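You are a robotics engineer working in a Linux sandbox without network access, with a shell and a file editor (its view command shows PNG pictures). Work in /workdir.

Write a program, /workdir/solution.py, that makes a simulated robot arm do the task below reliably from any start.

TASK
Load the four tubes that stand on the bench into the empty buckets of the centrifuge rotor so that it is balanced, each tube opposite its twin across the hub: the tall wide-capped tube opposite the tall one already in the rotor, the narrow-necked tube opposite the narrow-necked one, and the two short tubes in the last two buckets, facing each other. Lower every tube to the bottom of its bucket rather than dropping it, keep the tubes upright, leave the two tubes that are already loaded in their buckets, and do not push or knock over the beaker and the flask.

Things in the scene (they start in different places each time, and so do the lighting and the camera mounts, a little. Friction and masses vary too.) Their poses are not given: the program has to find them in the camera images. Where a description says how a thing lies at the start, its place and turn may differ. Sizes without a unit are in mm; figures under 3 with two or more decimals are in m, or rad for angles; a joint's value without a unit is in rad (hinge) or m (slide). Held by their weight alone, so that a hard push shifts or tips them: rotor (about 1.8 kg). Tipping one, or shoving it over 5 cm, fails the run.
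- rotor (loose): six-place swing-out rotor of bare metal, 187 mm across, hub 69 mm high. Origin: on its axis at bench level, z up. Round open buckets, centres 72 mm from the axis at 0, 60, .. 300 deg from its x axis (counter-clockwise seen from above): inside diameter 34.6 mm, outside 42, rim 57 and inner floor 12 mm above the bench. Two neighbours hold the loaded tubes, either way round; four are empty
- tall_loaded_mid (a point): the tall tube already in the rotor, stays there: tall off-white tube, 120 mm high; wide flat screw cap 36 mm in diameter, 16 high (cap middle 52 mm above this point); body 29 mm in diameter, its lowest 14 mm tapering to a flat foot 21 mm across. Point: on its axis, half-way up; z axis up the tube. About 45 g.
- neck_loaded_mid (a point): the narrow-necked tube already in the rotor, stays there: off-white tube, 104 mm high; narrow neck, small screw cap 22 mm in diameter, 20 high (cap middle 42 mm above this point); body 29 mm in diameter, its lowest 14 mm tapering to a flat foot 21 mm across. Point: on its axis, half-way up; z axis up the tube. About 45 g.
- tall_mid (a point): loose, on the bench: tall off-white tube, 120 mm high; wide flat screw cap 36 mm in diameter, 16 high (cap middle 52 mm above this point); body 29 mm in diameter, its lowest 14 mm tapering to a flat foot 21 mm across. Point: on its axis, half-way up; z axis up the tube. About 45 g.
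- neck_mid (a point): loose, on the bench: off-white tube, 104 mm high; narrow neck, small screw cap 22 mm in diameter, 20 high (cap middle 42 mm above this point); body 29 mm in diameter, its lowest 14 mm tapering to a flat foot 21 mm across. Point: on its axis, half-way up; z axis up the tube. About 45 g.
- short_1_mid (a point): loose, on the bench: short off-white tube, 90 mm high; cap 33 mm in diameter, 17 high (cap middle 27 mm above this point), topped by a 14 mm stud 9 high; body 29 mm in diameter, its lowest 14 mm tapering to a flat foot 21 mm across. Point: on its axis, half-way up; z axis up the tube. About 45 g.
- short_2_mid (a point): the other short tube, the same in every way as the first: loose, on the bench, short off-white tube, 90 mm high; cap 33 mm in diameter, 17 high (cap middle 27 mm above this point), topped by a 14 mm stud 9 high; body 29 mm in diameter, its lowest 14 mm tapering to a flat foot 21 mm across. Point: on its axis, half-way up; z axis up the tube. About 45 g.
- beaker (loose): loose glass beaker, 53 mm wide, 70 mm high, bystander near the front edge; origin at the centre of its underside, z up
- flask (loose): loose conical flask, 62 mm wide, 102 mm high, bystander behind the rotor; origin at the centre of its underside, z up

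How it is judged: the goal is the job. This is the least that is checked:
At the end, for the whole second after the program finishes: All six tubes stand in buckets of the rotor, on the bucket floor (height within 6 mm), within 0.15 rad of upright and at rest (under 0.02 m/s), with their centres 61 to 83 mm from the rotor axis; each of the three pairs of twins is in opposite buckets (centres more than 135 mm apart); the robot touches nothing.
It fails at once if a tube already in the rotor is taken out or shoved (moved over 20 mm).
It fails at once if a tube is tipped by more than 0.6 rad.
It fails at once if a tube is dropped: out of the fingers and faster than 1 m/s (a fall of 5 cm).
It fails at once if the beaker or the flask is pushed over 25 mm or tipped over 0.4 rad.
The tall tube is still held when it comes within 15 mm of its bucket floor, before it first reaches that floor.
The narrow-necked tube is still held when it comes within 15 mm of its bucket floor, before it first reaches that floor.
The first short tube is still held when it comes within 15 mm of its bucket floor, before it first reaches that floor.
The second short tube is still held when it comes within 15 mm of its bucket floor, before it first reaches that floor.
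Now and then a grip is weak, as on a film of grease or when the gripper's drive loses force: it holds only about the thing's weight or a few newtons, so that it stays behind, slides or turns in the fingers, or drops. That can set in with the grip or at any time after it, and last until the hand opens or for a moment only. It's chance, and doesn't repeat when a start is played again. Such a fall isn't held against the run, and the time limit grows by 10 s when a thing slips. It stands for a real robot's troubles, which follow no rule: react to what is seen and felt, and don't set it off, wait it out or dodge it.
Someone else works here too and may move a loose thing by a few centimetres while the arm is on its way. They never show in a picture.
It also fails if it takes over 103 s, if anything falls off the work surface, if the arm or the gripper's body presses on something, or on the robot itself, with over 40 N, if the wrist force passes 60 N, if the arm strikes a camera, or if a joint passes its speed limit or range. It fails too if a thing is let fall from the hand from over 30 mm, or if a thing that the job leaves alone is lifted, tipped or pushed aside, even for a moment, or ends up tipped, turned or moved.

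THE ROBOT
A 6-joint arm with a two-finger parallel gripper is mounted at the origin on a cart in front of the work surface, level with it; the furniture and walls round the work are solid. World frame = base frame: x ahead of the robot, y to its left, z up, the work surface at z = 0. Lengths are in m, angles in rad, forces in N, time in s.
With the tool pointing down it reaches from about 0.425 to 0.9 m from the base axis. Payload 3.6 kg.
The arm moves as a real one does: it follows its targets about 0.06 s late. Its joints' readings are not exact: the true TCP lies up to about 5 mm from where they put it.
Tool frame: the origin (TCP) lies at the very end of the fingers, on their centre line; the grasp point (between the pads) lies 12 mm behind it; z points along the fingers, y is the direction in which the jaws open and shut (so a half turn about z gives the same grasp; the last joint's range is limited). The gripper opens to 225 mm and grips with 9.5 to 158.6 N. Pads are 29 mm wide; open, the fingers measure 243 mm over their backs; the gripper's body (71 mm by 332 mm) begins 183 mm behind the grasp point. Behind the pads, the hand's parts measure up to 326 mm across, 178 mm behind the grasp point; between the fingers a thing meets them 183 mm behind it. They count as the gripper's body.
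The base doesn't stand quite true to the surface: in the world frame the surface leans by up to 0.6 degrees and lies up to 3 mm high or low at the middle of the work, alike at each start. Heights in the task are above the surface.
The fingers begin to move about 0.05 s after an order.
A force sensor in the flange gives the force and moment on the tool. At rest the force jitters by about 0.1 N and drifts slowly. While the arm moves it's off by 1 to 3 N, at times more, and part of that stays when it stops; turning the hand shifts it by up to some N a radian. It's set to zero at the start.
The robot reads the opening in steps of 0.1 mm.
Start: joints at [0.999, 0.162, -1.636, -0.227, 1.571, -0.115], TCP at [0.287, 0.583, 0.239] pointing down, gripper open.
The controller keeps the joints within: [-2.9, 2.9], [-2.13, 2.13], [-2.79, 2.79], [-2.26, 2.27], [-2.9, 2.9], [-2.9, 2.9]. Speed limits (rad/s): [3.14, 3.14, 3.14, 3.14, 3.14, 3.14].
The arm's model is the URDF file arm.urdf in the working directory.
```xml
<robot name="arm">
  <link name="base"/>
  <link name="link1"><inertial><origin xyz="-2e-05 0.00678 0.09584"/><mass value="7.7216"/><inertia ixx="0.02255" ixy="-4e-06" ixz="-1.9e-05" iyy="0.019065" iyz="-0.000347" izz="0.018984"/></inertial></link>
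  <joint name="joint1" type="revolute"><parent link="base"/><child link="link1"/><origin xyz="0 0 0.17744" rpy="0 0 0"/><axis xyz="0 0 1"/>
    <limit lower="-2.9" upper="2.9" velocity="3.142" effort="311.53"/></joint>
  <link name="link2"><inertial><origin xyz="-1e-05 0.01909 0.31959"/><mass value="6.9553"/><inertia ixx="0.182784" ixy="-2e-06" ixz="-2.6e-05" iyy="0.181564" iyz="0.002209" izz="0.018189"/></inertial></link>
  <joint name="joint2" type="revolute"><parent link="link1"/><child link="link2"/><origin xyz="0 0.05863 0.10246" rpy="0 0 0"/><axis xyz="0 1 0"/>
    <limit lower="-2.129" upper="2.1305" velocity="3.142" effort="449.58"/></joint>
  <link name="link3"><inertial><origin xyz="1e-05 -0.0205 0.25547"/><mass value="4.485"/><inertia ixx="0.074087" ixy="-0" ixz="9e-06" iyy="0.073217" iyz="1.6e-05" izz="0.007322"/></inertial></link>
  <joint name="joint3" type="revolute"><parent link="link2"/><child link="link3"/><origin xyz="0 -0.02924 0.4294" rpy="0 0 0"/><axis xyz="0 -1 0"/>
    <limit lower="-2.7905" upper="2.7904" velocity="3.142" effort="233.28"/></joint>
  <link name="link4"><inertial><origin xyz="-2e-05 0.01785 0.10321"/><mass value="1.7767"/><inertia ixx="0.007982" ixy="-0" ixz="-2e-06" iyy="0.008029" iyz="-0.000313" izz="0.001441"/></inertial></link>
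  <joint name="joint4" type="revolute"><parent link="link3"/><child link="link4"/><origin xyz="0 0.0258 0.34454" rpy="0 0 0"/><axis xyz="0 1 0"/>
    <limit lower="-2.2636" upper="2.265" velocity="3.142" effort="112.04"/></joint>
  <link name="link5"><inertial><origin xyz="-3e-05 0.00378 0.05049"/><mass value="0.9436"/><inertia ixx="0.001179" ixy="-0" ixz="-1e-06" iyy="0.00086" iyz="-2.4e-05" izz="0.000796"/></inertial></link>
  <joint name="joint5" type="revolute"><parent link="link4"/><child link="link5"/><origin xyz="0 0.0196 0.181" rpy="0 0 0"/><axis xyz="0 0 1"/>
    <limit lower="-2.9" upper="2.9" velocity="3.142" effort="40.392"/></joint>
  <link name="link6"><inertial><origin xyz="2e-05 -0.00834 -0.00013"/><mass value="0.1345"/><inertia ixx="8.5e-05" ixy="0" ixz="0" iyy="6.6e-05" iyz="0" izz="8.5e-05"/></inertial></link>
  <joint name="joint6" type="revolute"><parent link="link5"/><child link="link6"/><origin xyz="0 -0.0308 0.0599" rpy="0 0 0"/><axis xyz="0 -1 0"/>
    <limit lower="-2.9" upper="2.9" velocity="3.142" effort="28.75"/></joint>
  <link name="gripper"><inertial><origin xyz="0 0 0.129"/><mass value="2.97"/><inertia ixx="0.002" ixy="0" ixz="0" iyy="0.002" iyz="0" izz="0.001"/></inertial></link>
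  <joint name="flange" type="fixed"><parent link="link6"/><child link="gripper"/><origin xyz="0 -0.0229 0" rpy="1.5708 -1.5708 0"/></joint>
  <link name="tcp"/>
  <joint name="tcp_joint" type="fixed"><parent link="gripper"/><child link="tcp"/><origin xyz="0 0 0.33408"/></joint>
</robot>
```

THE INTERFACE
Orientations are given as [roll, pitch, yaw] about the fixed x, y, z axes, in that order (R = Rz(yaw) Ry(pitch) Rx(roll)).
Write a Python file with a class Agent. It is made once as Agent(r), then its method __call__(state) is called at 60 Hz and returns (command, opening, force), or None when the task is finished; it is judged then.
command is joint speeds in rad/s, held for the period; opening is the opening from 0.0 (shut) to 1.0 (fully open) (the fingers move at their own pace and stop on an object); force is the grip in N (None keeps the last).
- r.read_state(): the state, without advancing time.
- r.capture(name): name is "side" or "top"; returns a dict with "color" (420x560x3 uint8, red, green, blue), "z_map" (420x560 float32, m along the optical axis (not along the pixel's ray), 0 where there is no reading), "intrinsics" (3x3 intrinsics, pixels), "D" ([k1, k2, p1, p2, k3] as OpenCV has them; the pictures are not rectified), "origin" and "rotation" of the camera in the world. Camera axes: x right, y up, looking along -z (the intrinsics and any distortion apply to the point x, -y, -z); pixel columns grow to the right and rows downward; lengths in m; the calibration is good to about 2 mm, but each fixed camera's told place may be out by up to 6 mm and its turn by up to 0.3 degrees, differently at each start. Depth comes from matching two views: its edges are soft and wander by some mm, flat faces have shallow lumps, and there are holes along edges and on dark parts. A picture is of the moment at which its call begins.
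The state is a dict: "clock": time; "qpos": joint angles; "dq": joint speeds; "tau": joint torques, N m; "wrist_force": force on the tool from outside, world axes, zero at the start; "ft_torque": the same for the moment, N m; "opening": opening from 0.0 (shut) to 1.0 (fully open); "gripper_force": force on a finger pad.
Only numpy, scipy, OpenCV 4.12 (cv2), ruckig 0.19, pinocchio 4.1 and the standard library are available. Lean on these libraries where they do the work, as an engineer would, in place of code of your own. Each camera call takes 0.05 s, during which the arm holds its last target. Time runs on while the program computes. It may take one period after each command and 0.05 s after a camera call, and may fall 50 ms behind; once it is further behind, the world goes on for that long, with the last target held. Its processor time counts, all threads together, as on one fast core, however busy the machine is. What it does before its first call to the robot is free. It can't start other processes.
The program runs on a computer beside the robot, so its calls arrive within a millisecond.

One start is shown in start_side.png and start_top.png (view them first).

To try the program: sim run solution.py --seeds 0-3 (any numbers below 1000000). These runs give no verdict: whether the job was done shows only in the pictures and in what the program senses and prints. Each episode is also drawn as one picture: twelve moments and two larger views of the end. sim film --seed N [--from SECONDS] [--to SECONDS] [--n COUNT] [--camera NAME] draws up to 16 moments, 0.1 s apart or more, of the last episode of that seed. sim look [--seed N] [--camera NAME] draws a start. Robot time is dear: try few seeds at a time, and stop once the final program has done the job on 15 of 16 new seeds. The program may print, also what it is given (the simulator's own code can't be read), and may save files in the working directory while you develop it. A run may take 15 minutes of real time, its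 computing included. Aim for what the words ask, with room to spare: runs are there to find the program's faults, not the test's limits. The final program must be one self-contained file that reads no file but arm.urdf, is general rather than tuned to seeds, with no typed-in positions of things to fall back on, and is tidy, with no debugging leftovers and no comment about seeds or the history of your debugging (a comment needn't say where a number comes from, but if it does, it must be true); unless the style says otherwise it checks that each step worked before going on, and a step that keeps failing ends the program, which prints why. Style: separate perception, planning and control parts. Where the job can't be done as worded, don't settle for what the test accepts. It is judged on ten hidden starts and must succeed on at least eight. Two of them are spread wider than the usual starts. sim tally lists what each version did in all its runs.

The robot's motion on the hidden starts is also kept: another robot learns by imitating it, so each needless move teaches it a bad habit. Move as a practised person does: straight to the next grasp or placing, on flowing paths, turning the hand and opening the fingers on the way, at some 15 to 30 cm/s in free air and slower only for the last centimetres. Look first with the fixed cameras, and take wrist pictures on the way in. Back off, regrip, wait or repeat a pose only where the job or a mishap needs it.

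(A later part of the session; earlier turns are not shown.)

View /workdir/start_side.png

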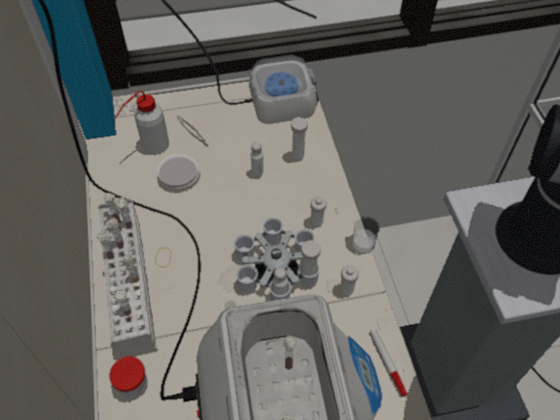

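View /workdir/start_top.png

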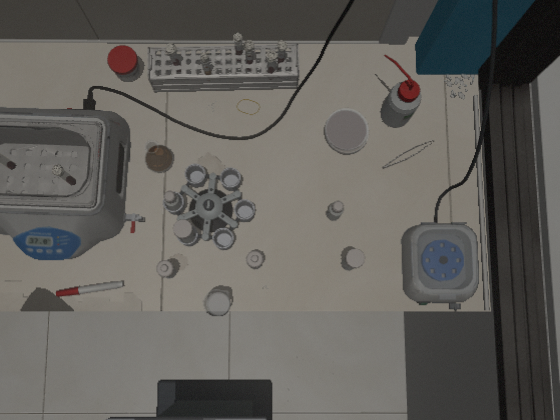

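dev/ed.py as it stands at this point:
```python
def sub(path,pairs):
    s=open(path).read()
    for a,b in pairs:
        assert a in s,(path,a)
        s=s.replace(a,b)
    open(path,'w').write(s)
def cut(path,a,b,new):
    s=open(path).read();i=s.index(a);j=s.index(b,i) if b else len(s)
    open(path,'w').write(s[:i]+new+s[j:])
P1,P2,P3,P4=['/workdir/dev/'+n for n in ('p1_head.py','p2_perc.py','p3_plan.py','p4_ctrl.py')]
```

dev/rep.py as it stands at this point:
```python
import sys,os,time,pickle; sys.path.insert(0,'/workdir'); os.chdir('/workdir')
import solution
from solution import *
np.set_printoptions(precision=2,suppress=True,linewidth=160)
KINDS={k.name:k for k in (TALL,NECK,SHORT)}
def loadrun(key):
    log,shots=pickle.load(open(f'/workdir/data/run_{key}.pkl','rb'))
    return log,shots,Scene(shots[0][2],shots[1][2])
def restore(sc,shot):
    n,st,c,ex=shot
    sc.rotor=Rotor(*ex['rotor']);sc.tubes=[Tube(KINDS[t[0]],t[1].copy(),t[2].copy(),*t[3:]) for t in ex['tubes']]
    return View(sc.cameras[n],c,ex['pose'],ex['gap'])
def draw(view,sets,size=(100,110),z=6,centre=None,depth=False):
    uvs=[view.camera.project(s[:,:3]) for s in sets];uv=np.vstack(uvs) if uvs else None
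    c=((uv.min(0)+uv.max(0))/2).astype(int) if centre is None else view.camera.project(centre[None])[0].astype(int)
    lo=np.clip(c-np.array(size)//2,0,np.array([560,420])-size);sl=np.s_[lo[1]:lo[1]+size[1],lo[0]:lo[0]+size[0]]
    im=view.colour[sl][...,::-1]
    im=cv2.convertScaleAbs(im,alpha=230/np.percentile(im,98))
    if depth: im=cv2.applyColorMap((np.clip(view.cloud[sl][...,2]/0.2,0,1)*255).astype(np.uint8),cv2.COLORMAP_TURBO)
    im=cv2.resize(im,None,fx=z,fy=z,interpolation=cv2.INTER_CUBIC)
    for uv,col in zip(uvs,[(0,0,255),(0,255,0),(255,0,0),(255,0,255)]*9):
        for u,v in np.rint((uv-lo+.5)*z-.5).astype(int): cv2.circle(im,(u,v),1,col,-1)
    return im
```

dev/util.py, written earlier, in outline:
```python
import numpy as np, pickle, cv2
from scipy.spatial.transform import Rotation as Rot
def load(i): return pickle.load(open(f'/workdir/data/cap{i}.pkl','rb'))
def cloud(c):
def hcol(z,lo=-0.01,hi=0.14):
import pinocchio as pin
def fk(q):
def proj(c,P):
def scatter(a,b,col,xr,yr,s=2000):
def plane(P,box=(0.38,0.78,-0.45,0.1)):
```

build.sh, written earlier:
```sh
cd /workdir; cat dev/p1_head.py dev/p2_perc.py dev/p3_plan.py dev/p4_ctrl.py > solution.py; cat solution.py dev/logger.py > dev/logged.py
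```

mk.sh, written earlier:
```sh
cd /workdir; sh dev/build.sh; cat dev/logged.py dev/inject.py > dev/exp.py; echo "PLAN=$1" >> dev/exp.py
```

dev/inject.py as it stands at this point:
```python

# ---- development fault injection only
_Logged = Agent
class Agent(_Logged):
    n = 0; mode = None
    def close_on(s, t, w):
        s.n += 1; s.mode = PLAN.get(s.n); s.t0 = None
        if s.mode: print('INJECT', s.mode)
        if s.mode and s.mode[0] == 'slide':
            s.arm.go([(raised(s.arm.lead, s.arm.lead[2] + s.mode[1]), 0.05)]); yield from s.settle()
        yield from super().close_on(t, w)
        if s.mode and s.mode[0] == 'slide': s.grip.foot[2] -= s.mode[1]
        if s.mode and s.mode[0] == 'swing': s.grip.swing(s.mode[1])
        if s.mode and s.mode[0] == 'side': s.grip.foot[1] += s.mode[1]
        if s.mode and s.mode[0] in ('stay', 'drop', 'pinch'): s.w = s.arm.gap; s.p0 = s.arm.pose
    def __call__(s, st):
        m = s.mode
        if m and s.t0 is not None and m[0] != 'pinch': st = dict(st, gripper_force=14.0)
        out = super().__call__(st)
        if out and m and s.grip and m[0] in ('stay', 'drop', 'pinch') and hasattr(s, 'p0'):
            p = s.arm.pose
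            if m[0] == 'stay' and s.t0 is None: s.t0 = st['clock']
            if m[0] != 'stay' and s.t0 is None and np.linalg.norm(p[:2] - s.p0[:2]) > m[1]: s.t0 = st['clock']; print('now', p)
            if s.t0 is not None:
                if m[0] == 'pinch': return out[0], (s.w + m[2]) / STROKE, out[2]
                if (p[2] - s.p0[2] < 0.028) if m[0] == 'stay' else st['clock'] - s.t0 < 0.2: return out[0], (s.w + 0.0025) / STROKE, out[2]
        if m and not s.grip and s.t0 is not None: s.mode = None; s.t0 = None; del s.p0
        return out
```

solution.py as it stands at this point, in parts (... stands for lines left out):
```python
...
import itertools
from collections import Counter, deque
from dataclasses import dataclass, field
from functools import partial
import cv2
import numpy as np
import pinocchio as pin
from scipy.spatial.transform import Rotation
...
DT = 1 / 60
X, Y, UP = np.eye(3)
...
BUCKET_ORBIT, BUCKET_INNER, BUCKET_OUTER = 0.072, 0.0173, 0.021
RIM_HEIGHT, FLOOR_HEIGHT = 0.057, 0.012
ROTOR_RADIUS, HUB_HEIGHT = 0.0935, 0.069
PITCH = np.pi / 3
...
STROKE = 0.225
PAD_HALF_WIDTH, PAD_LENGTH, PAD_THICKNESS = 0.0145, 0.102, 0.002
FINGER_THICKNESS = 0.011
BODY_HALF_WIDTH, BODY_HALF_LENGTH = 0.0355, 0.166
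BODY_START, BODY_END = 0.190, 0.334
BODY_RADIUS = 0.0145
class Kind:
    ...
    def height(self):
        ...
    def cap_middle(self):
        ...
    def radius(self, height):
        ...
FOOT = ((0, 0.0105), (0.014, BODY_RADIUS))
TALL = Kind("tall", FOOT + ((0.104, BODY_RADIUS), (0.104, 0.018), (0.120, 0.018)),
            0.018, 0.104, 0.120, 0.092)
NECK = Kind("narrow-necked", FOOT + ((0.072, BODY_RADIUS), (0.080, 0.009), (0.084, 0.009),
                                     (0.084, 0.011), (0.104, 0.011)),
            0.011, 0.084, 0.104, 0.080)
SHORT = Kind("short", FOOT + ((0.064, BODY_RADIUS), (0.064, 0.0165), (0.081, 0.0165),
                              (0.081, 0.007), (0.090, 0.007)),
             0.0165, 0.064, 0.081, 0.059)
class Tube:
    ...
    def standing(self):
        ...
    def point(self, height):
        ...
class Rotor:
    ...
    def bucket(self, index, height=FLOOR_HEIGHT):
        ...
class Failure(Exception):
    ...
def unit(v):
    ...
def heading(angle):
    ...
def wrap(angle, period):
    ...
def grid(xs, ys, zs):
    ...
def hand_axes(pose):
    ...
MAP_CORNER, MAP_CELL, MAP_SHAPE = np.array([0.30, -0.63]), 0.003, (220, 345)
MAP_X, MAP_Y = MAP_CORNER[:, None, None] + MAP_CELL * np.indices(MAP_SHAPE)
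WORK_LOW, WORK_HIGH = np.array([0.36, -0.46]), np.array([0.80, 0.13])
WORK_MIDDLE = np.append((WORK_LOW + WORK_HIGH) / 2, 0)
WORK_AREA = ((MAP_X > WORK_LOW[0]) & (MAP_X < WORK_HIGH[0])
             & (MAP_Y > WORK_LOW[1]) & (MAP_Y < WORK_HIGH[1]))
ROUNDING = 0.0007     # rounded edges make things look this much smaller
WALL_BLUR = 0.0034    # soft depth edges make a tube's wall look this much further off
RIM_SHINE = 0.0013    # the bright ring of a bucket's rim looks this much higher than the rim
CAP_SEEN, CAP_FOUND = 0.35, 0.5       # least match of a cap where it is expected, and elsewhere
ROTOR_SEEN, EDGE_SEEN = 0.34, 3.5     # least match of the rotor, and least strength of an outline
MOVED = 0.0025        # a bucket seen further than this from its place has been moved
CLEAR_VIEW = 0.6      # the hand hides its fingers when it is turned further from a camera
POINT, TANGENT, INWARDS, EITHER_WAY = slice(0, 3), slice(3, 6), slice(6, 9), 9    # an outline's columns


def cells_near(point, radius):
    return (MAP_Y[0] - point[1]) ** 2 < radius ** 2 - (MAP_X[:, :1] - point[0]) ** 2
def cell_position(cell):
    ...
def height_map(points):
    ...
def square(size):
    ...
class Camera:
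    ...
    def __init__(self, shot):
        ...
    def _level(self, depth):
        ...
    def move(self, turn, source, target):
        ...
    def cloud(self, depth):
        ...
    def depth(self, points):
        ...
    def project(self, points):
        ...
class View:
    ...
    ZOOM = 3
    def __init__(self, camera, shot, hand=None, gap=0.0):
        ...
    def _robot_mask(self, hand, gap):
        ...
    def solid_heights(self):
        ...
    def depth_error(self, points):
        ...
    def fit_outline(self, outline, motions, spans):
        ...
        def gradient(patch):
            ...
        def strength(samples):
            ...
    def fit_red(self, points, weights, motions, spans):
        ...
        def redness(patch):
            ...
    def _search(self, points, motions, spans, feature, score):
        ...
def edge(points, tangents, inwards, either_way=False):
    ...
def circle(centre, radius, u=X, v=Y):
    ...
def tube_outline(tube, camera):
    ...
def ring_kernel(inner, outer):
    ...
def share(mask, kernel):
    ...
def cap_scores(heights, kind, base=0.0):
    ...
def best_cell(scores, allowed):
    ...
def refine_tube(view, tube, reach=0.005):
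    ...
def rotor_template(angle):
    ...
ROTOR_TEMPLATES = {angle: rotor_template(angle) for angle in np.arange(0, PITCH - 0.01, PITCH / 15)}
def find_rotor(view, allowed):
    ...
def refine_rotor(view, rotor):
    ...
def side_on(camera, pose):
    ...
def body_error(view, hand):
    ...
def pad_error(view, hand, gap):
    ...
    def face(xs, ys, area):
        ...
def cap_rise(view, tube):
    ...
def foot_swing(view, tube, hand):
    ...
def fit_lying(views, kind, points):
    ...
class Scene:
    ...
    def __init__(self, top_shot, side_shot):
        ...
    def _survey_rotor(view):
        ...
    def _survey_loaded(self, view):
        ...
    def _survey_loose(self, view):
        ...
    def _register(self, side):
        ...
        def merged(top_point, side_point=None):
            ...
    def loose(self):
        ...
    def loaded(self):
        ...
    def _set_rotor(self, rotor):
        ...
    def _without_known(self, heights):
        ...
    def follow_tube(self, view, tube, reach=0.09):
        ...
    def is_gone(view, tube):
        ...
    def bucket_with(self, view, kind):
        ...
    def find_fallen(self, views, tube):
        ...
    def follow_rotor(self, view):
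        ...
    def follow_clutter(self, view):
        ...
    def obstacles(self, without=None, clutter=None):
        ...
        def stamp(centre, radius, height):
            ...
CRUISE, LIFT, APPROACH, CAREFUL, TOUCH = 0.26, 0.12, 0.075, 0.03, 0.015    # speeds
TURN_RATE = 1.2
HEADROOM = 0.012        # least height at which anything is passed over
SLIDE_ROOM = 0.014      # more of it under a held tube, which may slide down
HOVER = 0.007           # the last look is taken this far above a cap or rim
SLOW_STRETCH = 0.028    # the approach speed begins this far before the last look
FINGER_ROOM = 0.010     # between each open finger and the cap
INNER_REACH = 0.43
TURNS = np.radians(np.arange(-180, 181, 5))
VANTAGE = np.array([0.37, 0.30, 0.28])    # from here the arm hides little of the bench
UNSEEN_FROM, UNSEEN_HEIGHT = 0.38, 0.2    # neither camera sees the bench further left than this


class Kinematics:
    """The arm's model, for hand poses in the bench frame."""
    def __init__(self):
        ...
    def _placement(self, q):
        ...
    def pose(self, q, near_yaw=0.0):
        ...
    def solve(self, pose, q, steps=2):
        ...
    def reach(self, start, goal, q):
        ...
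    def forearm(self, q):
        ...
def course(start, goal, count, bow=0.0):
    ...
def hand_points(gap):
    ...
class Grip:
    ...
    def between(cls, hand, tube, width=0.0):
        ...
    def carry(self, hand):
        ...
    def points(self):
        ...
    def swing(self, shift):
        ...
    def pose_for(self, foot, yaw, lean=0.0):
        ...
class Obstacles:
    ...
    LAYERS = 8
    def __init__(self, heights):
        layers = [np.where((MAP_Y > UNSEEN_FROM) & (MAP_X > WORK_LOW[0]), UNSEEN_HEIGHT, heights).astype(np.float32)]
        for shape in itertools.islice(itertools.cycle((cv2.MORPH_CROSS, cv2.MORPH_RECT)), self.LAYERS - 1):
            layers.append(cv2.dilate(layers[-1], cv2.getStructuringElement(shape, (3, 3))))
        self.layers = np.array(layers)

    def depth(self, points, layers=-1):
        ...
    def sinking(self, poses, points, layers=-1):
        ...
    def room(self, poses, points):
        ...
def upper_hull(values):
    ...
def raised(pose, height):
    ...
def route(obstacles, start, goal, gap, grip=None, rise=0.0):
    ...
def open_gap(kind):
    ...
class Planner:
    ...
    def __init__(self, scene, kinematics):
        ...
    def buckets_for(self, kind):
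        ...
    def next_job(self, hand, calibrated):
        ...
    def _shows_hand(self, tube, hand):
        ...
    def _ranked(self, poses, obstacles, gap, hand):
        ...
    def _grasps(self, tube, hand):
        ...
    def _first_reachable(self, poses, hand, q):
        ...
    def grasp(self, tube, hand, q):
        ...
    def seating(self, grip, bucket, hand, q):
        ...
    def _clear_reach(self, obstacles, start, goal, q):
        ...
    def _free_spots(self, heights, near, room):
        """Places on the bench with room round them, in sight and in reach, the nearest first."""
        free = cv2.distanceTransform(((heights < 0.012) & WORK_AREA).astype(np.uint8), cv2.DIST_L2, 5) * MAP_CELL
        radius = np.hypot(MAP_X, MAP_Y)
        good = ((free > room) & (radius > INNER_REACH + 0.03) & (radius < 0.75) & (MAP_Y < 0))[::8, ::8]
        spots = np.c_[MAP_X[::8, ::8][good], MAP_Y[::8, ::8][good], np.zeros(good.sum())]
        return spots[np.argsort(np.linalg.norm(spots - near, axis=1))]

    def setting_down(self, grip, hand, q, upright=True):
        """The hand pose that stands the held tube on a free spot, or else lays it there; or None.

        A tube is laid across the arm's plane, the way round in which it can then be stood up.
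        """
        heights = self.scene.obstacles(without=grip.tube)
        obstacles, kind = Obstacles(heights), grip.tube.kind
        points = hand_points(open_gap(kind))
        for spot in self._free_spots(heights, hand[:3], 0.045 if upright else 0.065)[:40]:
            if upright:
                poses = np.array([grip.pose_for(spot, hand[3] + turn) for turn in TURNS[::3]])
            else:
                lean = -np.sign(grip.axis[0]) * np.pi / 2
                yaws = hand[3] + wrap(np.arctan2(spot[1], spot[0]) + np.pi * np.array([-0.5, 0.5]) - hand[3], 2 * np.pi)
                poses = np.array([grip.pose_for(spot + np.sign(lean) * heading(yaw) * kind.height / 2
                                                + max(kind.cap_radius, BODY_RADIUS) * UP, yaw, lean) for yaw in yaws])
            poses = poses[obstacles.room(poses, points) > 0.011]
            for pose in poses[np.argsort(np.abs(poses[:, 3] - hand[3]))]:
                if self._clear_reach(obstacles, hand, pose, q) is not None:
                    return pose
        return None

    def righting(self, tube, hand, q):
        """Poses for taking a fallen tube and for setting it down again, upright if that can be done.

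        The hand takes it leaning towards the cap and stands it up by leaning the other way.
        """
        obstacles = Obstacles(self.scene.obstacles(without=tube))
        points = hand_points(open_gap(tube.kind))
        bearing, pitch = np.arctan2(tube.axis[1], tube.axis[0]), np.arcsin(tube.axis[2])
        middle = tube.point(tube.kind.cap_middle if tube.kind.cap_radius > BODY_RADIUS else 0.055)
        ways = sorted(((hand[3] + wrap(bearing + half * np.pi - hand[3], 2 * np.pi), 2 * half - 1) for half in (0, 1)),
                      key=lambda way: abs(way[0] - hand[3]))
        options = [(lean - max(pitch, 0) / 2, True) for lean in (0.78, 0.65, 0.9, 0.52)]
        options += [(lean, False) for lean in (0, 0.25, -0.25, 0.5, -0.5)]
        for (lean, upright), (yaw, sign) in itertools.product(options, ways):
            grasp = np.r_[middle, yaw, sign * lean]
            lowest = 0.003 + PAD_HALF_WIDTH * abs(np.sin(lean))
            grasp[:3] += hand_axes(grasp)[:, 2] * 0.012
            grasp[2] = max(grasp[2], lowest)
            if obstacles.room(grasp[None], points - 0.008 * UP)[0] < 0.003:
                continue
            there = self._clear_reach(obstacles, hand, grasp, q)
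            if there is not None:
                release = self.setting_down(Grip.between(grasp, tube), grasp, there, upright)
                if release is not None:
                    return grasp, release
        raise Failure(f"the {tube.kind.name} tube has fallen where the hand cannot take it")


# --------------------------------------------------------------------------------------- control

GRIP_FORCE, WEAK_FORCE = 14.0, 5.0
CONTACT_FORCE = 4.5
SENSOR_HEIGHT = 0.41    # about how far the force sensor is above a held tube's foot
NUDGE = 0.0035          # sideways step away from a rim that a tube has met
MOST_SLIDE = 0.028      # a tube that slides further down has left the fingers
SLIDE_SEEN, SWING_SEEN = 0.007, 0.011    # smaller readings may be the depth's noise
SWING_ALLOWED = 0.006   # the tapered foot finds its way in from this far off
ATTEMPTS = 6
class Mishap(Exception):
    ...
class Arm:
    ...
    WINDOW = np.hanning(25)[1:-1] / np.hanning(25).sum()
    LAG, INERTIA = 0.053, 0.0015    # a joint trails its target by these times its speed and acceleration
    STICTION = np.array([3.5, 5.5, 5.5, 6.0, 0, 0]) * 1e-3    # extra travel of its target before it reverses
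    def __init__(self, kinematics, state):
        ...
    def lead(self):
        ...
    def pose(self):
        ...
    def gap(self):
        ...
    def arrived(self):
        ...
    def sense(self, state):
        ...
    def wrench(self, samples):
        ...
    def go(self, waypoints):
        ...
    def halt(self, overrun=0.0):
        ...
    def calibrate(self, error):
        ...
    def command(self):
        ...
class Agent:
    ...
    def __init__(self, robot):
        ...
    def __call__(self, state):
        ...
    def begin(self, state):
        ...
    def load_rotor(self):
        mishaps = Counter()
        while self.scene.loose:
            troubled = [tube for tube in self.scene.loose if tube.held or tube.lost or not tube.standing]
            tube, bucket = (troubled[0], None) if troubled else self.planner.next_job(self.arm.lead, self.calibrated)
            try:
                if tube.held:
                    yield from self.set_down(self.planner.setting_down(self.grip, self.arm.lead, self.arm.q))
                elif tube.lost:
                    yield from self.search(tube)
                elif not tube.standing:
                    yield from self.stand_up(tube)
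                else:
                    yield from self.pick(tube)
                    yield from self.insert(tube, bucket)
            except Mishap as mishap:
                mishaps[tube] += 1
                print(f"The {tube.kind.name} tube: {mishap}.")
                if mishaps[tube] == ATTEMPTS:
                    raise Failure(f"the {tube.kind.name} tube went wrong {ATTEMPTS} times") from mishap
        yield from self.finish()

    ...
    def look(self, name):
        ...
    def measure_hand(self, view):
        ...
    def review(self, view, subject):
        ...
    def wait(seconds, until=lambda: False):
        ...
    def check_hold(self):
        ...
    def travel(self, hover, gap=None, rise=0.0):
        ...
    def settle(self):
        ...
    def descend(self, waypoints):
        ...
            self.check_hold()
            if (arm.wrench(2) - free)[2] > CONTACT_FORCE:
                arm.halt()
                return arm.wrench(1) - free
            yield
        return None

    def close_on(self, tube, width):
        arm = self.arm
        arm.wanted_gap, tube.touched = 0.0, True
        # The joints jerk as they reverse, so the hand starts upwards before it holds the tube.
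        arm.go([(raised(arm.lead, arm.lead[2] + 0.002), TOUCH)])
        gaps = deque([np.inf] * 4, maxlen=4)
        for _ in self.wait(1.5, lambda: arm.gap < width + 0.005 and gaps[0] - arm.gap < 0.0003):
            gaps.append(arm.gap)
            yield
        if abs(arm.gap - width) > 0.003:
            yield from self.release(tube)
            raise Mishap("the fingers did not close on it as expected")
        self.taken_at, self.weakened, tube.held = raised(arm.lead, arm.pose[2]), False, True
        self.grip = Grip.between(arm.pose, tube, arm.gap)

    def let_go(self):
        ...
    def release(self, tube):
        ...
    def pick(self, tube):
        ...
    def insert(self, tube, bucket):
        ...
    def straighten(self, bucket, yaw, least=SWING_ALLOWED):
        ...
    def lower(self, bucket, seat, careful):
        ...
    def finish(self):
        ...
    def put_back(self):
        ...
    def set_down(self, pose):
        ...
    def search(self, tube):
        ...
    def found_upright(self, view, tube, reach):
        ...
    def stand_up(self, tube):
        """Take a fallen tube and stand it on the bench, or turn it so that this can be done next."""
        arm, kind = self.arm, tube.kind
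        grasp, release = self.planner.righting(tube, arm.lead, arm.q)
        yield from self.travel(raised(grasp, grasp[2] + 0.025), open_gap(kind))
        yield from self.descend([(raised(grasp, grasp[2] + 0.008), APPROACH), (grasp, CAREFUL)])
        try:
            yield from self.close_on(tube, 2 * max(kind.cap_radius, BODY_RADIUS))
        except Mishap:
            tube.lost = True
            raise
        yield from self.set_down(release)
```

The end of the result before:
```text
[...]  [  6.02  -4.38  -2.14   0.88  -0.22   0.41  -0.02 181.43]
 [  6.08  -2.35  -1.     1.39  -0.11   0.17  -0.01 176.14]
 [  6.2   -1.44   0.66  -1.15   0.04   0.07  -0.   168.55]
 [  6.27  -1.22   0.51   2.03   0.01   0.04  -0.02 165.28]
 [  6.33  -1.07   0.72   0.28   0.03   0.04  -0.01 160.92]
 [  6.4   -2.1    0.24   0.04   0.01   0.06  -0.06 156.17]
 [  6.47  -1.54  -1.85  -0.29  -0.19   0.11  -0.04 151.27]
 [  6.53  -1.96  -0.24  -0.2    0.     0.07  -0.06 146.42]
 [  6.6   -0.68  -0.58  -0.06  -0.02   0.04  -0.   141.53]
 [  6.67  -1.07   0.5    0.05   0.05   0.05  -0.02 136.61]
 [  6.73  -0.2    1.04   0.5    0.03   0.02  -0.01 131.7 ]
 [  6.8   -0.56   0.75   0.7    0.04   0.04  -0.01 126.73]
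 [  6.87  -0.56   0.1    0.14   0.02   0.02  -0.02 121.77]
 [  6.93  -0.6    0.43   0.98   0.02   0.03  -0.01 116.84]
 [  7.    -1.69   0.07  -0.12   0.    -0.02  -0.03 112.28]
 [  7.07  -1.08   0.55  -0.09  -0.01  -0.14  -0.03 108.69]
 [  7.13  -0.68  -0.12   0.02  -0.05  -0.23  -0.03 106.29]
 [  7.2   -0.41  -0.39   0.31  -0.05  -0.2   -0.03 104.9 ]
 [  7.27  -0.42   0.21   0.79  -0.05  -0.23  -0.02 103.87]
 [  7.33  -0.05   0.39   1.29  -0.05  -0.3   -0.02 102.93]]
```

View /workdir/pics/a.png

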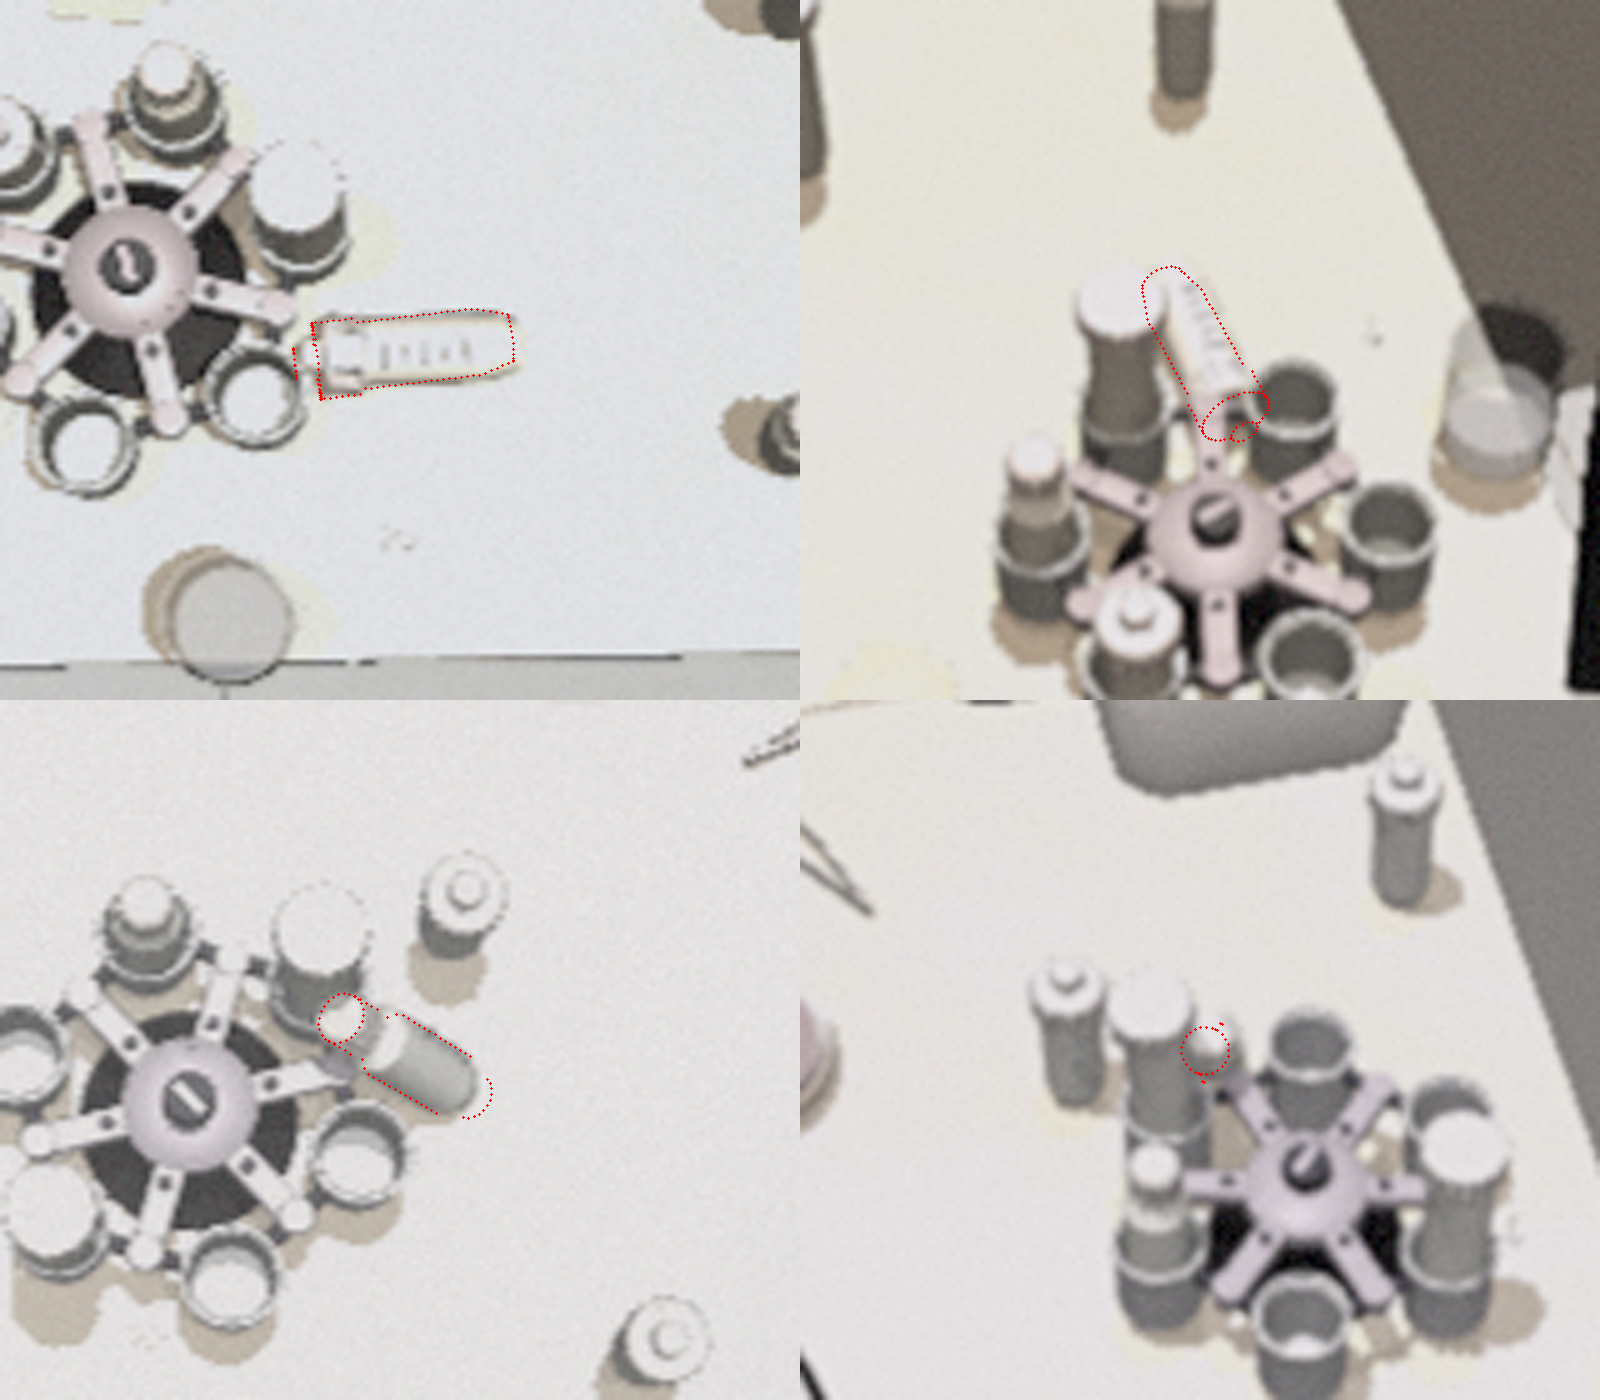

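```bash
cd /workdir/dev && python3 - <<'E'
from ed import *
cut(P3,"    def righting",None,'''    def righting(self, tube, hand, q):
        """Poses for taking a fallen tube and for setting it down again, upright if that can be done.

        The hand takes it leaning towards the cap and stands it up by leaning the other way.
        """
        kind = tube.kind
        obstacles = Obstacles(self.scene.obstacles(without=tube))
        points = hand_points(open_gap(kind)) - 0.008 * UP
        bearing, pitch = np.arctan2(tube.axis[1], tube.axis[0]), np.arcsin(tube.axis[2])
        yaws = hand[3] + wrap(bearing + np.array([0, np.pi]) - hand[3], 2 * np.pi)
        ways = sorted(zip(yaws, (-1, 1)), key=lambda way: abs(way[0] - hand[3]))
        holds = [kind.cap_middle] * (kind.cap_radius > BODY_RADIUS) + [kind.profile[2][0] - 0.022, 0.035, 0.025]
        leans = [((np.pi / 2 - pitch) / 2 + more, True) for more in (0, -0.13, 0.12, -0.26)]
        leans += [(lean, pitch + lean > 0.5) for lean in (0, 0.25, -0.25, 0.5, -0.5, -0.8)]
        for least_room, (lean, upright), (yaw, sign) in itertools.product((0.005, 0), leans, ways):
            grasps = np.array([np.r_[tube.point(hold), yaw, sign * lean] for hold in holds])
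            grasps[:, :3] += 0.01 * hand_axes(grasps)[..., 2]
            grasps[:, 2] = np.maximum(grasps[:, 2], 0.003 + PAD_HALF_WIDTH * abs(np.sin(lean)))
            for grasp in grasps[obstacles.room(grasps, points) >= least_room][:1]:
                there = self._clear_reach(obstacles, hand, grasp, q)
                release = None if there is None else self.setting_down(Grip.between(grasp, tube), grasp, there, upright)
                if release is not None:
                    return grasp, release
        raise Failure(f"the {kind.name} tube has fallen where the hand cannot take it")


''')
sub(P2,[("MOVED = 0.0025  ","MOVED = 0.002   ")])
sub(P4,[("    def close_on(self, tube, width):\n        arm = self.arm\n","    def close_on(self, tube, width, tolerance=0.003):\n        arm = self.arm\n"),("arm.gap < width + 0.005 and","arm.gap < width + tolerance and"),("abs(arm.gap - width) > 0.003","abs(arm.gap - width) > tolerance"),
("self.close_on(tube, 2 * max(kind.cap_radius, BODY_RADIUS))","self.close_on(tube, 2 * BODY_RADIUS + 0.003, 0.006)")])
sub('logger.py',[("def close_on(s, t, w):","def close_on(s, t, *w):"),("close_on(t, w)","close_on(t, *w)")])
sub('inject.py',[("def close_on(s, t, w):","def close_on(s, t, *w):"),("close_on(t, w)","close_on(t, *w)")])
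E
sh build.sh; cat > t11.py <<'E'
from rep import *
def trial(sc,t,q):
    k=Kinematics();pl=Planner(sc,k);h0=k.pose(q);h=np.r_[VANTAGE,h0[3],0];q=k.reach(h0,h,q);t0=time.process_time()
    try: g,r=pl.righting(t,h,q)
    except Failure: return None,time.process_time()-t0
    gr=Grip.between(g,t);a=hand_axes(r)@gr.axis
    return (g,r,a[2]),time.process_time()-t0
for key in (295781,303561):
    log,shots,sc=loadrun(key);v=restore(sc,shots[-2]);t=[t for t in sc.loose if not t.standing][0];print(trial(sc,t,shots[0][1]['qpos']))
rng=np.random.default_rng(0);res=[]
for key in (319182,305443,321374,320503):
    log,shots,sc=loadrun(key)
    for n in range(25):
        t=sc.loose[n%4];old=t.foot.copy();H=sc.obstacles(without=t)
        while True:
            c=np.r_[rng.uniform(.39,.75),rng.uniform(-.45,.08),0.0155];a=rng.uniform(-np.pi,np.pi);t.axis=heading(a);t.foot=c-t.axis*t.kind.height/2
            if all(H[cells_near(p,0.018)].max()<0.02 for p in t.point(np.linspace(0,t.kind.height,6))): break
        r,dt=trial(sc,t,shots[0][1]['qpos']);res.append((0 if r is None else 2 if r[2]>0.9 else 1,dt))
        if r is None or dt>1: print(key,t.kind.name,c,round(np.degrees(a)),r is None,round(dt,2))
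        t.foot=old;t.axis=UP.copy()
res=np.array(res);print(np.bincount(res[:,0].astype(int)),res[:,1].mean(),res[:,1].max())
E
OMP_NUM_THREADS=1 python3 t11.py
```

```text
((array([ 0.49, -0.17,  0.01,  1.68,  0.  ]), array([ 0.49, -0.21,  0.01,  1.19, -0.04]), np.float64(1.5738441525288164e-16)), 0.010953210000000047)
(None, 0.009197840000000124)
319182 short [0.55 0.06 0.02] 0 True 0.02
319182 short [ 0.74 -0.25  0.02] 19 True 0.01
305443 short [ 0.58 -0.02  0.02] 179 True 0.02
305443 narrow-necked [0.53 0.08 0.02] 153 True 0.01
321374 short [0.65 0.07 0.02] 27 True 0.01
321374 short [0.56 0.02 0.02] -15 True 0.01
321374 short [ 0.44 -0.05  0.02] 61 True 0.01
320503 short [0.54 0.06 0.02] -15 True 0.01
320503 short [0.54 0.07 0.02] -30 True 0.01
320503 short [ 0.69 -0.28  0.02] -124 True 0.01
320503 narrow-necked [ 0.67 -0.35  0.02] -74 True 0.01
[11 48 41] 0.01643197330000001 0.08794126000000002
```

```bash
cd /workdir/dev && cat > t12.py <<'E'
from rep import *
from util import hcol
log,shots,sc=loadrun(303561);v=restore(sc,shots[-2]);t=[t for t in sc.loose if not t.standing][0];sc.follow_clutter(v)
H=sc.obstacles(without=t);im=cv2.resize(hcol(H,0,0.3)[::-1,::-1],None,fx=4,fy=4,interpolation=cv2.INTER_NEAREST)
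ob=Obstacles(H);k=Kinematics();pl=Planner(sc,k);q=shots[-1][1]['qpos'];h=k.pose(q);b=np.arctan2(t.axis[1],t.axis[0])
for hold in (.05,.035,.025):
  for lean in (0.3,0,-0.25,-0.5):
    g=np.r_[t.point(hold),b,-lean];g[:3]+=0.01*hand_axes(g)[:,2];print(hold,lean,g,[ob.room(g[None],hand_points(x)-0.008*UP) for x in (0.049,0.041)],pl._clear_reach(ob,h,g,q))
g=np.r_[t.point(.035),b,0]
for p in np.vstack([hand_points(0.049)[:72]@hand_axes(g).T+g[:3],t.point(np.linspace(0,.104,10))]):
    r,c=(p[:2]-MAP_CORNER)/MAP_CELL;cv2.circle(im,(int((344.5-c)*4),int((219.5-r)*4)),2,(255,255,255),-1)
cv2.imwrite('pics/a.png',im)
E
python3 t12.py
```

View /workdir/pics/a.png

```text
0.05 0.3 [ 0.5246 -0.2631  0.0289  1.2837 -0.3   ] [array([-0.003]), array([-0.003])] [-0.3981  0.3533 -2.2265 -1.0433  1.2727 -1.687 ]
0.05 0 [ 0.5255 -0.2602  0.0285  1.2837  0.    ] [array([-0.003]), array([-0.003])] [-0.5877  0.308  -2.1765 -0.9136  1.5708 -1.8714]
0.05 -0.25 [ 0.5262 -0.2579  0.0288  1.2837  0.25  ] [array([-0.003]), array([-0.003])] [-0.7345  0.3203 -2.0899 -0.7294  1.7957 -2.0306]
0.05 -0.5 [ 0.5268 -0.2556  0.0297  1.2837  0.5   ] [array([-0.003]), array([-0.003])] [-0.8577  0.3821 -1.9596 -0.484   1.9861 -2.2022]
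0.035 0.3 [ 0.5221 -0.2715  0.0168  1.2837 -0.3   ] [array([-0.003]), array([-0.003])] [-0.4134  0.3868 -2.2386 -1.0936  1.2733 -1.703 ]
0.035 0 [ 0.523  -0.2687  0.0163  1.2837  0.    ] [array([-0.003]), array([-0.003])] [-0.6021  0.3383 -2.185  -0.9526  1.5708 -1.8858]
0.035 -0.25 [ 0.5237 -0.2663  0.0167  1.2837  0.25  ] [array([-0.003]), array([-0.003])] [-0.7475  0.3487 -2.0944 -0.7593  1.7943 -2.044 ]
0.035 -0.5 [ 0.5243 -0.2641  0.0176  1.2837  0.5   ] [array([-0.003]), array([-0.003])] [-0.8692  0.4092 -1.9591 -0.5058  1.9828 -2.2143]
0.025 0.3 [ 0.5205 -0.2772  0.0087  1.2837 -0.3   ] [array([-0.003]), array([-0.003])] [-0.4235  0.4099 -2.2456 -1.1268  1.2737 -1.7136]
0.025 0 [ 0.5213 -0.2743  0.0083  1.2837  0.    ] [array([-0.003]), array([-0.003])] [-0.6116  0.3591 -2.1899 -0.9782  1.5708 -1.8954]
0.025 -0.25 [ 0.522  -0.272   0.0086  1.2837  0.25  ] [array([-0.003]), array([-0.003])] [-0.7561  0.368  -2.0966 -0.7789  1.7933 -2.0527]
0.025 -0.5 [ 0.5227 -0.2697  0.0095  1.2837  0.5   ] [array([-0.003]), array([-0.003])] [-0.8768  0.4276 -1.9581 -0.5201  1.9806 -2.2222]
```

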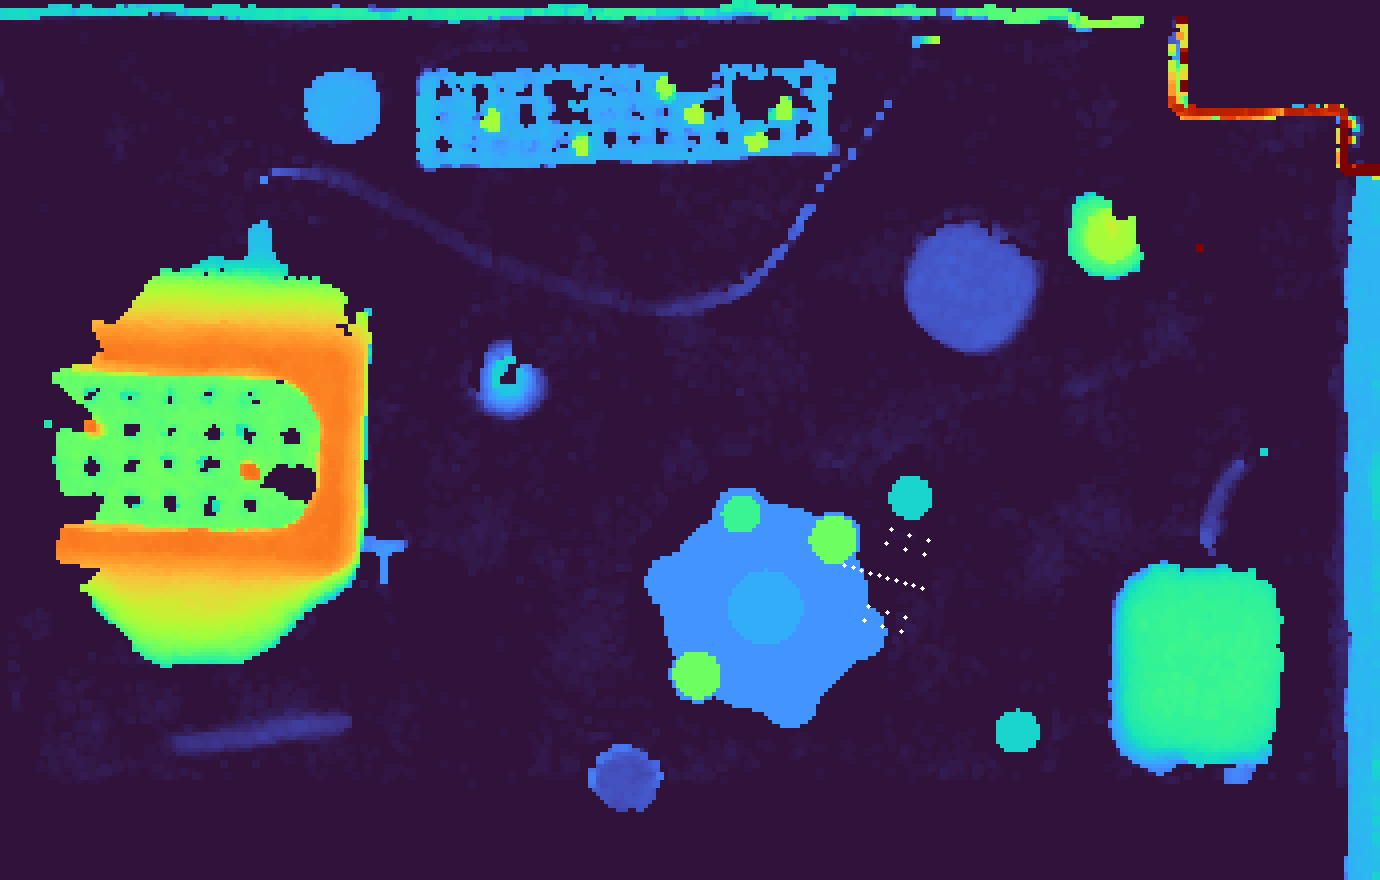

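```bash
cd /workdir/dev && python3 - <<'E'
from ed import *
cut(P3,"    def setting_down",None,'''    def standing(self, grip, hand, q):
        """The hand pose that stands the held tube on a free spot of the bench; or None."""
        heights = self.scene.obstacles(without=grip.tube)
        obstacles, points = Obstacles(heights), hand_points(open_gap(grip.tube.kind))
        for spot in self._free_spots(heights, hand[:3], 0.045):
            poses = np.array([grip.pose_for(spot, hand[3] + turn) for turn in sorted(TURNS[::3], key=abs)])
            for pose in poses[obstacles.room(poses, points) > 0.005]:
                if self._clear_reach(obstacles, hand, pose, q) is not None:
                    return pose
        return None

    def _laying(self, grip, hand, q):
        """The hand pose that lays the held tube on a free spot from which it can be stood up; or None."""
        kind = grip.tube.kind
        heights = self.scene.obstacles(without=grip.tube)
        obstacles, cap_ahead = Obstacles(heights), np.sign(grip.axis[0])
        for spot in self._free_spots(heights, hand[:3], 0.06):
            for turn in sorted(TURNS[::6], key=abs):
                axis = cap_ahead * heading(hand[3] + turn)
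                laid = Tube(kind, spot - axis * kind.height / 2 + (BODY_RADIUS + 0.002) * UP, axis)
                pose = grip.pose_for(laid.foot, hand[3] + turn, -cap_ahead * np.pi / 2)
                if obstacles.room(pose[None], hand_points(open_gap(kind)))[0] < 0.005:
                    continue
                there = self._clear_reach(obstacles, hand, pose, q)
                if there is not None and next(self._fallen_grasps(laid, obstacles, [0.78], pose, there), None):
                    return pose
        return None

    def _fallen_grasps(self, tube, obstacles, leans, hand, q):
        """Yield the hand poses, with their joint angles, that take a fallen tube leaning towards its cap."""
        kind = tube.kind
        points = hand_points(open_gap(kind) - 0.006)
        yaws = hand[3] + wrap(np.arctan2(tube.axis[1], tube.axis[0]) + np.array([0, np.pi]) - hand[3], 2 * np.pi)
        ways = sorted(zip(yaws, (-1, 1)), key=lambda way: abs(way[0] - hand[3]))
        holds = [kind.cap_middle, *np.arange(kind.profile[2][0] - 0.022, 0.02, -0.008)]
        for lean, (yaw, sign) in itertools.product(leans, ways):
            grasps = np.array([np.r_[tube.point(hold), yaw, sign * lean] for hold in holds])
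            grasps[:, :3] += 0.009 * hand_axes(grasps)[..., 2]
            grasps[:, 2] = np.maximum(grasps[:, 2], 0.003 + PAD_HALF_WIDTH * abs(np.sin(lean)))
            room = np.minimum(obstacles.room(grasps, points), 0.006)
            grasp = grasps[np.argmax(room)]
            if room.max() >= 0 and (there := self._clear_reach(obstacles, hand, grasp, q)) is not None:
                yield grasp, there

    def righting(self, tube, hand, q):
        """Poses for taking a fallen tube and for setting it down again, upright if that can be done.

        The hand takes it leaning towards the cap and stands it up by leaning the other way.
        """
        obstacles = Obstacles(self.scene.obstacles(without=tube))
        fallen_by = np.arccos(tube.axis[2])
        leans = sorted(np.arange(-0.78, 1, 0.13), key=lambda lean: abs(lean - fallen_by / 2))
        for setting_down, usable in ((self.standing, [lean for lean in leans if fallen_by - lean < 1.1]),
                                     (self._laying, sorted(leans, key=abs))):
            for grasp, there in self._fallen_grasps(tube, obstacles, usable, hand, q):
                release = setting_down(Grip.between(grasp, tube), grasp, there)
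                if release is not None:
                    return grasp, release
        raise Failure(f"the {tube.kind.name} tube has fallen where the hand cannot take it")


''')
sub(P3,[("return spots[np.argsort(np.linalg.norm(spots - near, axis=1))]","return spots[np.argsort(np.linalg.norm(spots - near, axis=1))][:40]"),
("        self.layers = np.array(layers)","        self.layers = np.array(layers)"),
('''        layers = [np.where((MAP_Y > UNSEEN_FROM) & (MAP_X > WORK_LOW[0]), UNSEEN_HEIGHT, heights).astype(np.float32)]
''','''        heights = np.where(heights < BENCH_NOISE, 0, heights)
        layers = [np.where((MAP_Y > UNSEEN_FROM) & (MAP_X > WORK_LOW[0]), UNSEEN_HEIGHT, heights).astype(np.float32)]
'''),("(heights < 0.012) & WORK_AREA","(heights < BENCH_NOISE) & WORK_AREA"),("INNER_REACH = 0.43\n","BENCH_NOISE = 0.011     # heights below this are the bare bench\nINNER_REACH = 0.43\n")])
sub(P4,[("self.planner.setting_down(","self.planner.standing("),("self.close_on(tube, 2 * BODY_RADIUS + 0.003, 0.006)","self.close_on(tube, 2 * BODY_RADIUS, 0.009)"),
("grasp[2] + 0.025), open_gap(kind))","grasp[2] + 0.025), open_gap(kind) - 0.006)")])
E
sh build.sh; OMP_NUM_THREADS=1 python3 t11.py; cd ..; sh dev/mk.sh "{2:('drop',0.03)}"; sim run dev/exp.py --seeds 5-6
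```

```text
((array([ 0.49, -0.16,  0.01,  1.68, -0.  ]), array([ 0.49, -0.2 ,  0.01,  0.11, -0.04]), np.float64(1.5738441525288164e-16)), 0.02530410999999999)
(None, 0.013931640000000023)
319182 short [0.55 0.06 0.02] 0 True 0.02
305443 short [ 0.58 -0.02  0.02] 179 True 0.02
305443 narrow-necked [0.53 0.08 0.02] 153 True 0.02
321374 short [0.65 0.07 0.02] 27 True 0.01
321374 short [0.56 0.02 0.02] -15 True 0.01
321374 short [ 0.44 -0.05  0.02] 61 True 0.01
320503 short [0.54 0.06 0.02] -15 True 0.01
320503 short [0.54 0.07 0.02] -30 True 0.01
320503 short [ 0.69 -0.28  0.02] -124 True 0.01
[ 9 43 48] 0.023811396400000007 0.5935599699999998
seed 5: ran (51.51 s, 0.34 s of it while the program computed)
  peaks (forces smoothed over 0.04 s; joint_speed as a share of its limit): {'wrist_N': 10.03, 'joint_speed': 0.38}
  printed:
    [2.93 bod [-0.28 -0.56 -3.74]] [2.93 pad [-2.64  1.3  -0.  ]] 4.28 grip short 32.6 view 0.05
    [5.58 pad [ 1.89 -0.73  0.  ]] [5.58 cap ('short', 3.9)] [5.58 foo ('short', 3.6)] 6.82 descend [-2.93  0.66 10.95  0.33  1.02 -0.01] [ 0.27 -0.5   3.79]
    [8.57 pad [ 2.49 -0.96  0.  ]] INJECT ('drop', 0.03)
    9.8 grip short 32.8 view 0.14
    now [ 0.51 -0.22  0.14  1.2   0.  ]
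    The short tube: it slipped out of the fingers.
    11.03 follow short False [ 470.28 -145.35    0.  ] [0. 0. 0.]
    The short tube: it has fallen over.
    17.82 grip short 28.7 view 0.36
    20.23 descend [-0.98  0.32  5.13  0.15  0.37 -0.02] [ 0.15 -0.05  9.46]
    The short tube: it has fallen over.
    27.13 descend [ 0.93 -2.88  8.89 -2.14  0.72  0.05] [ 0.36 -0.48  9.43]
    27.42 grip short 32.0 view 0.18
    30.13 descend [ 0.03  0.79 11.62  2.63 -1.09  0.12] [ 0.04  0.2  13.62]
    [31.47 pad [-0.64  0.33 -0.  ]] 31.47 follow short True [ 496.39 -165.29    0.  ] [4.88 6.9  0.  ]
    31.53 rotor None [-1.36  6.01  0.  ] -2.5832142563656113
    [32.2 pad [-0.05  0.02 -0.  ]] 33.42 grip short 32.7 view 0.09
    [34.92 pad [-2.4   0.98 -0.  ]] [34.92 cap ('short', 4.6)] [34.92 foo ('short', -4.9)] 36.17 descend [-1.11  1.71  8.33  0.61  0.77 -0.04] [ 0.29 -0.03  3.52]
    [37.88 pad [ 2.44 -0.99  0.  ]] 39.07 grip narro 21.7 view 0.08
    [41.07 pad [-2.86  1.16 -0.  ]] [41.07 cap ('narro', 1.6)] [41.07 foo ('narro', -9.5)] 42.37 descend [-1.17  0.25  8.2   0.25  0.3   0.01] [ 0.2  -0.16  2.87]
    [44.52 pad [ 3.96 -0.84  0.  ]] 45.72 grip tall 35.4 view 0.10
    [48.07 pad [-4.11  1.27 -0.  ]] [48.07 cap ('tall', 4.4)] [48.07 foo ('tall', -3.8)] 49.37 descend [-3.44  1.5   8.98  0.54  1.37 -0.02] [ 0.28 -0.22  3.22]
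    [50.1 cap None] [50.1 cap ('narro', -2.3)] [50.1 cap ('tall', 0.2)] [50.1 cap None] [50.1 cap ('short', 3.3)] [50.1 cap ('short', 1.8)] The rotor is loaded and balanced.
    gaps [(0.0, 0.4), (13.4, 0.117), (13.9, 0.117), (23.4, 0.117), (23.9, 0.117)] end 50.1 log 295781
seed 6: ran (19.49 s, 0.33 s of it while the program computed)
  peaks (forces smoothed over 0.04 s; joint_speed as a share of its limit): {'wrist_N': 13.5, 'joint_speed': 0.26}
  printed:
    [3.41 bod [ 0.8   2.76 -3.85]] [3.41 pad [-0.27  0.08 -0.  ]] 4.72 grip tall 35.4 view 0.09
    5.72 WEAK 3.83
    5.81 weak over 16.76
    [6.09 pad [-0.66  0.19 -0.  ]] [6.09 cap ('tall', -6.2)] [6.09 foo ('tall', -1.1)] 7.94 descend [-2.86  0.27 12.04  0.1   0.74 -0.  ] [ 0.13  0.03 10.21]
    [7.94 cap ('tall', 0.4)] [9.62 pad [ 2.4 -0.7  0. ]] INJECT ('drop', 0.03)
    10.81 grip narro 21.7 view 0.12
    now [ 0.53 -0.32  0.16  1.29 -0.  ]
    The narrow-necked tube: it slipped out of the fingers.
    The narrow-necked tube: it has fallen over.
    Stopped: the narrow-necked tube has fallen where the hand cannot take it.
    gaps [(0.0, 0.375), (15.0, 0.117), (15.5, 0.117), (16.0, 0.117), (16.5, 0.117), (17.0, 0.117), (17.5, 0.117)] end 18.02 log 303561
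seed 5 drawn, picture: /workdir/pics/film_25_5.png
seed 6 drawn, picture: /workdir/pics/film_25_6.png
2 run
```

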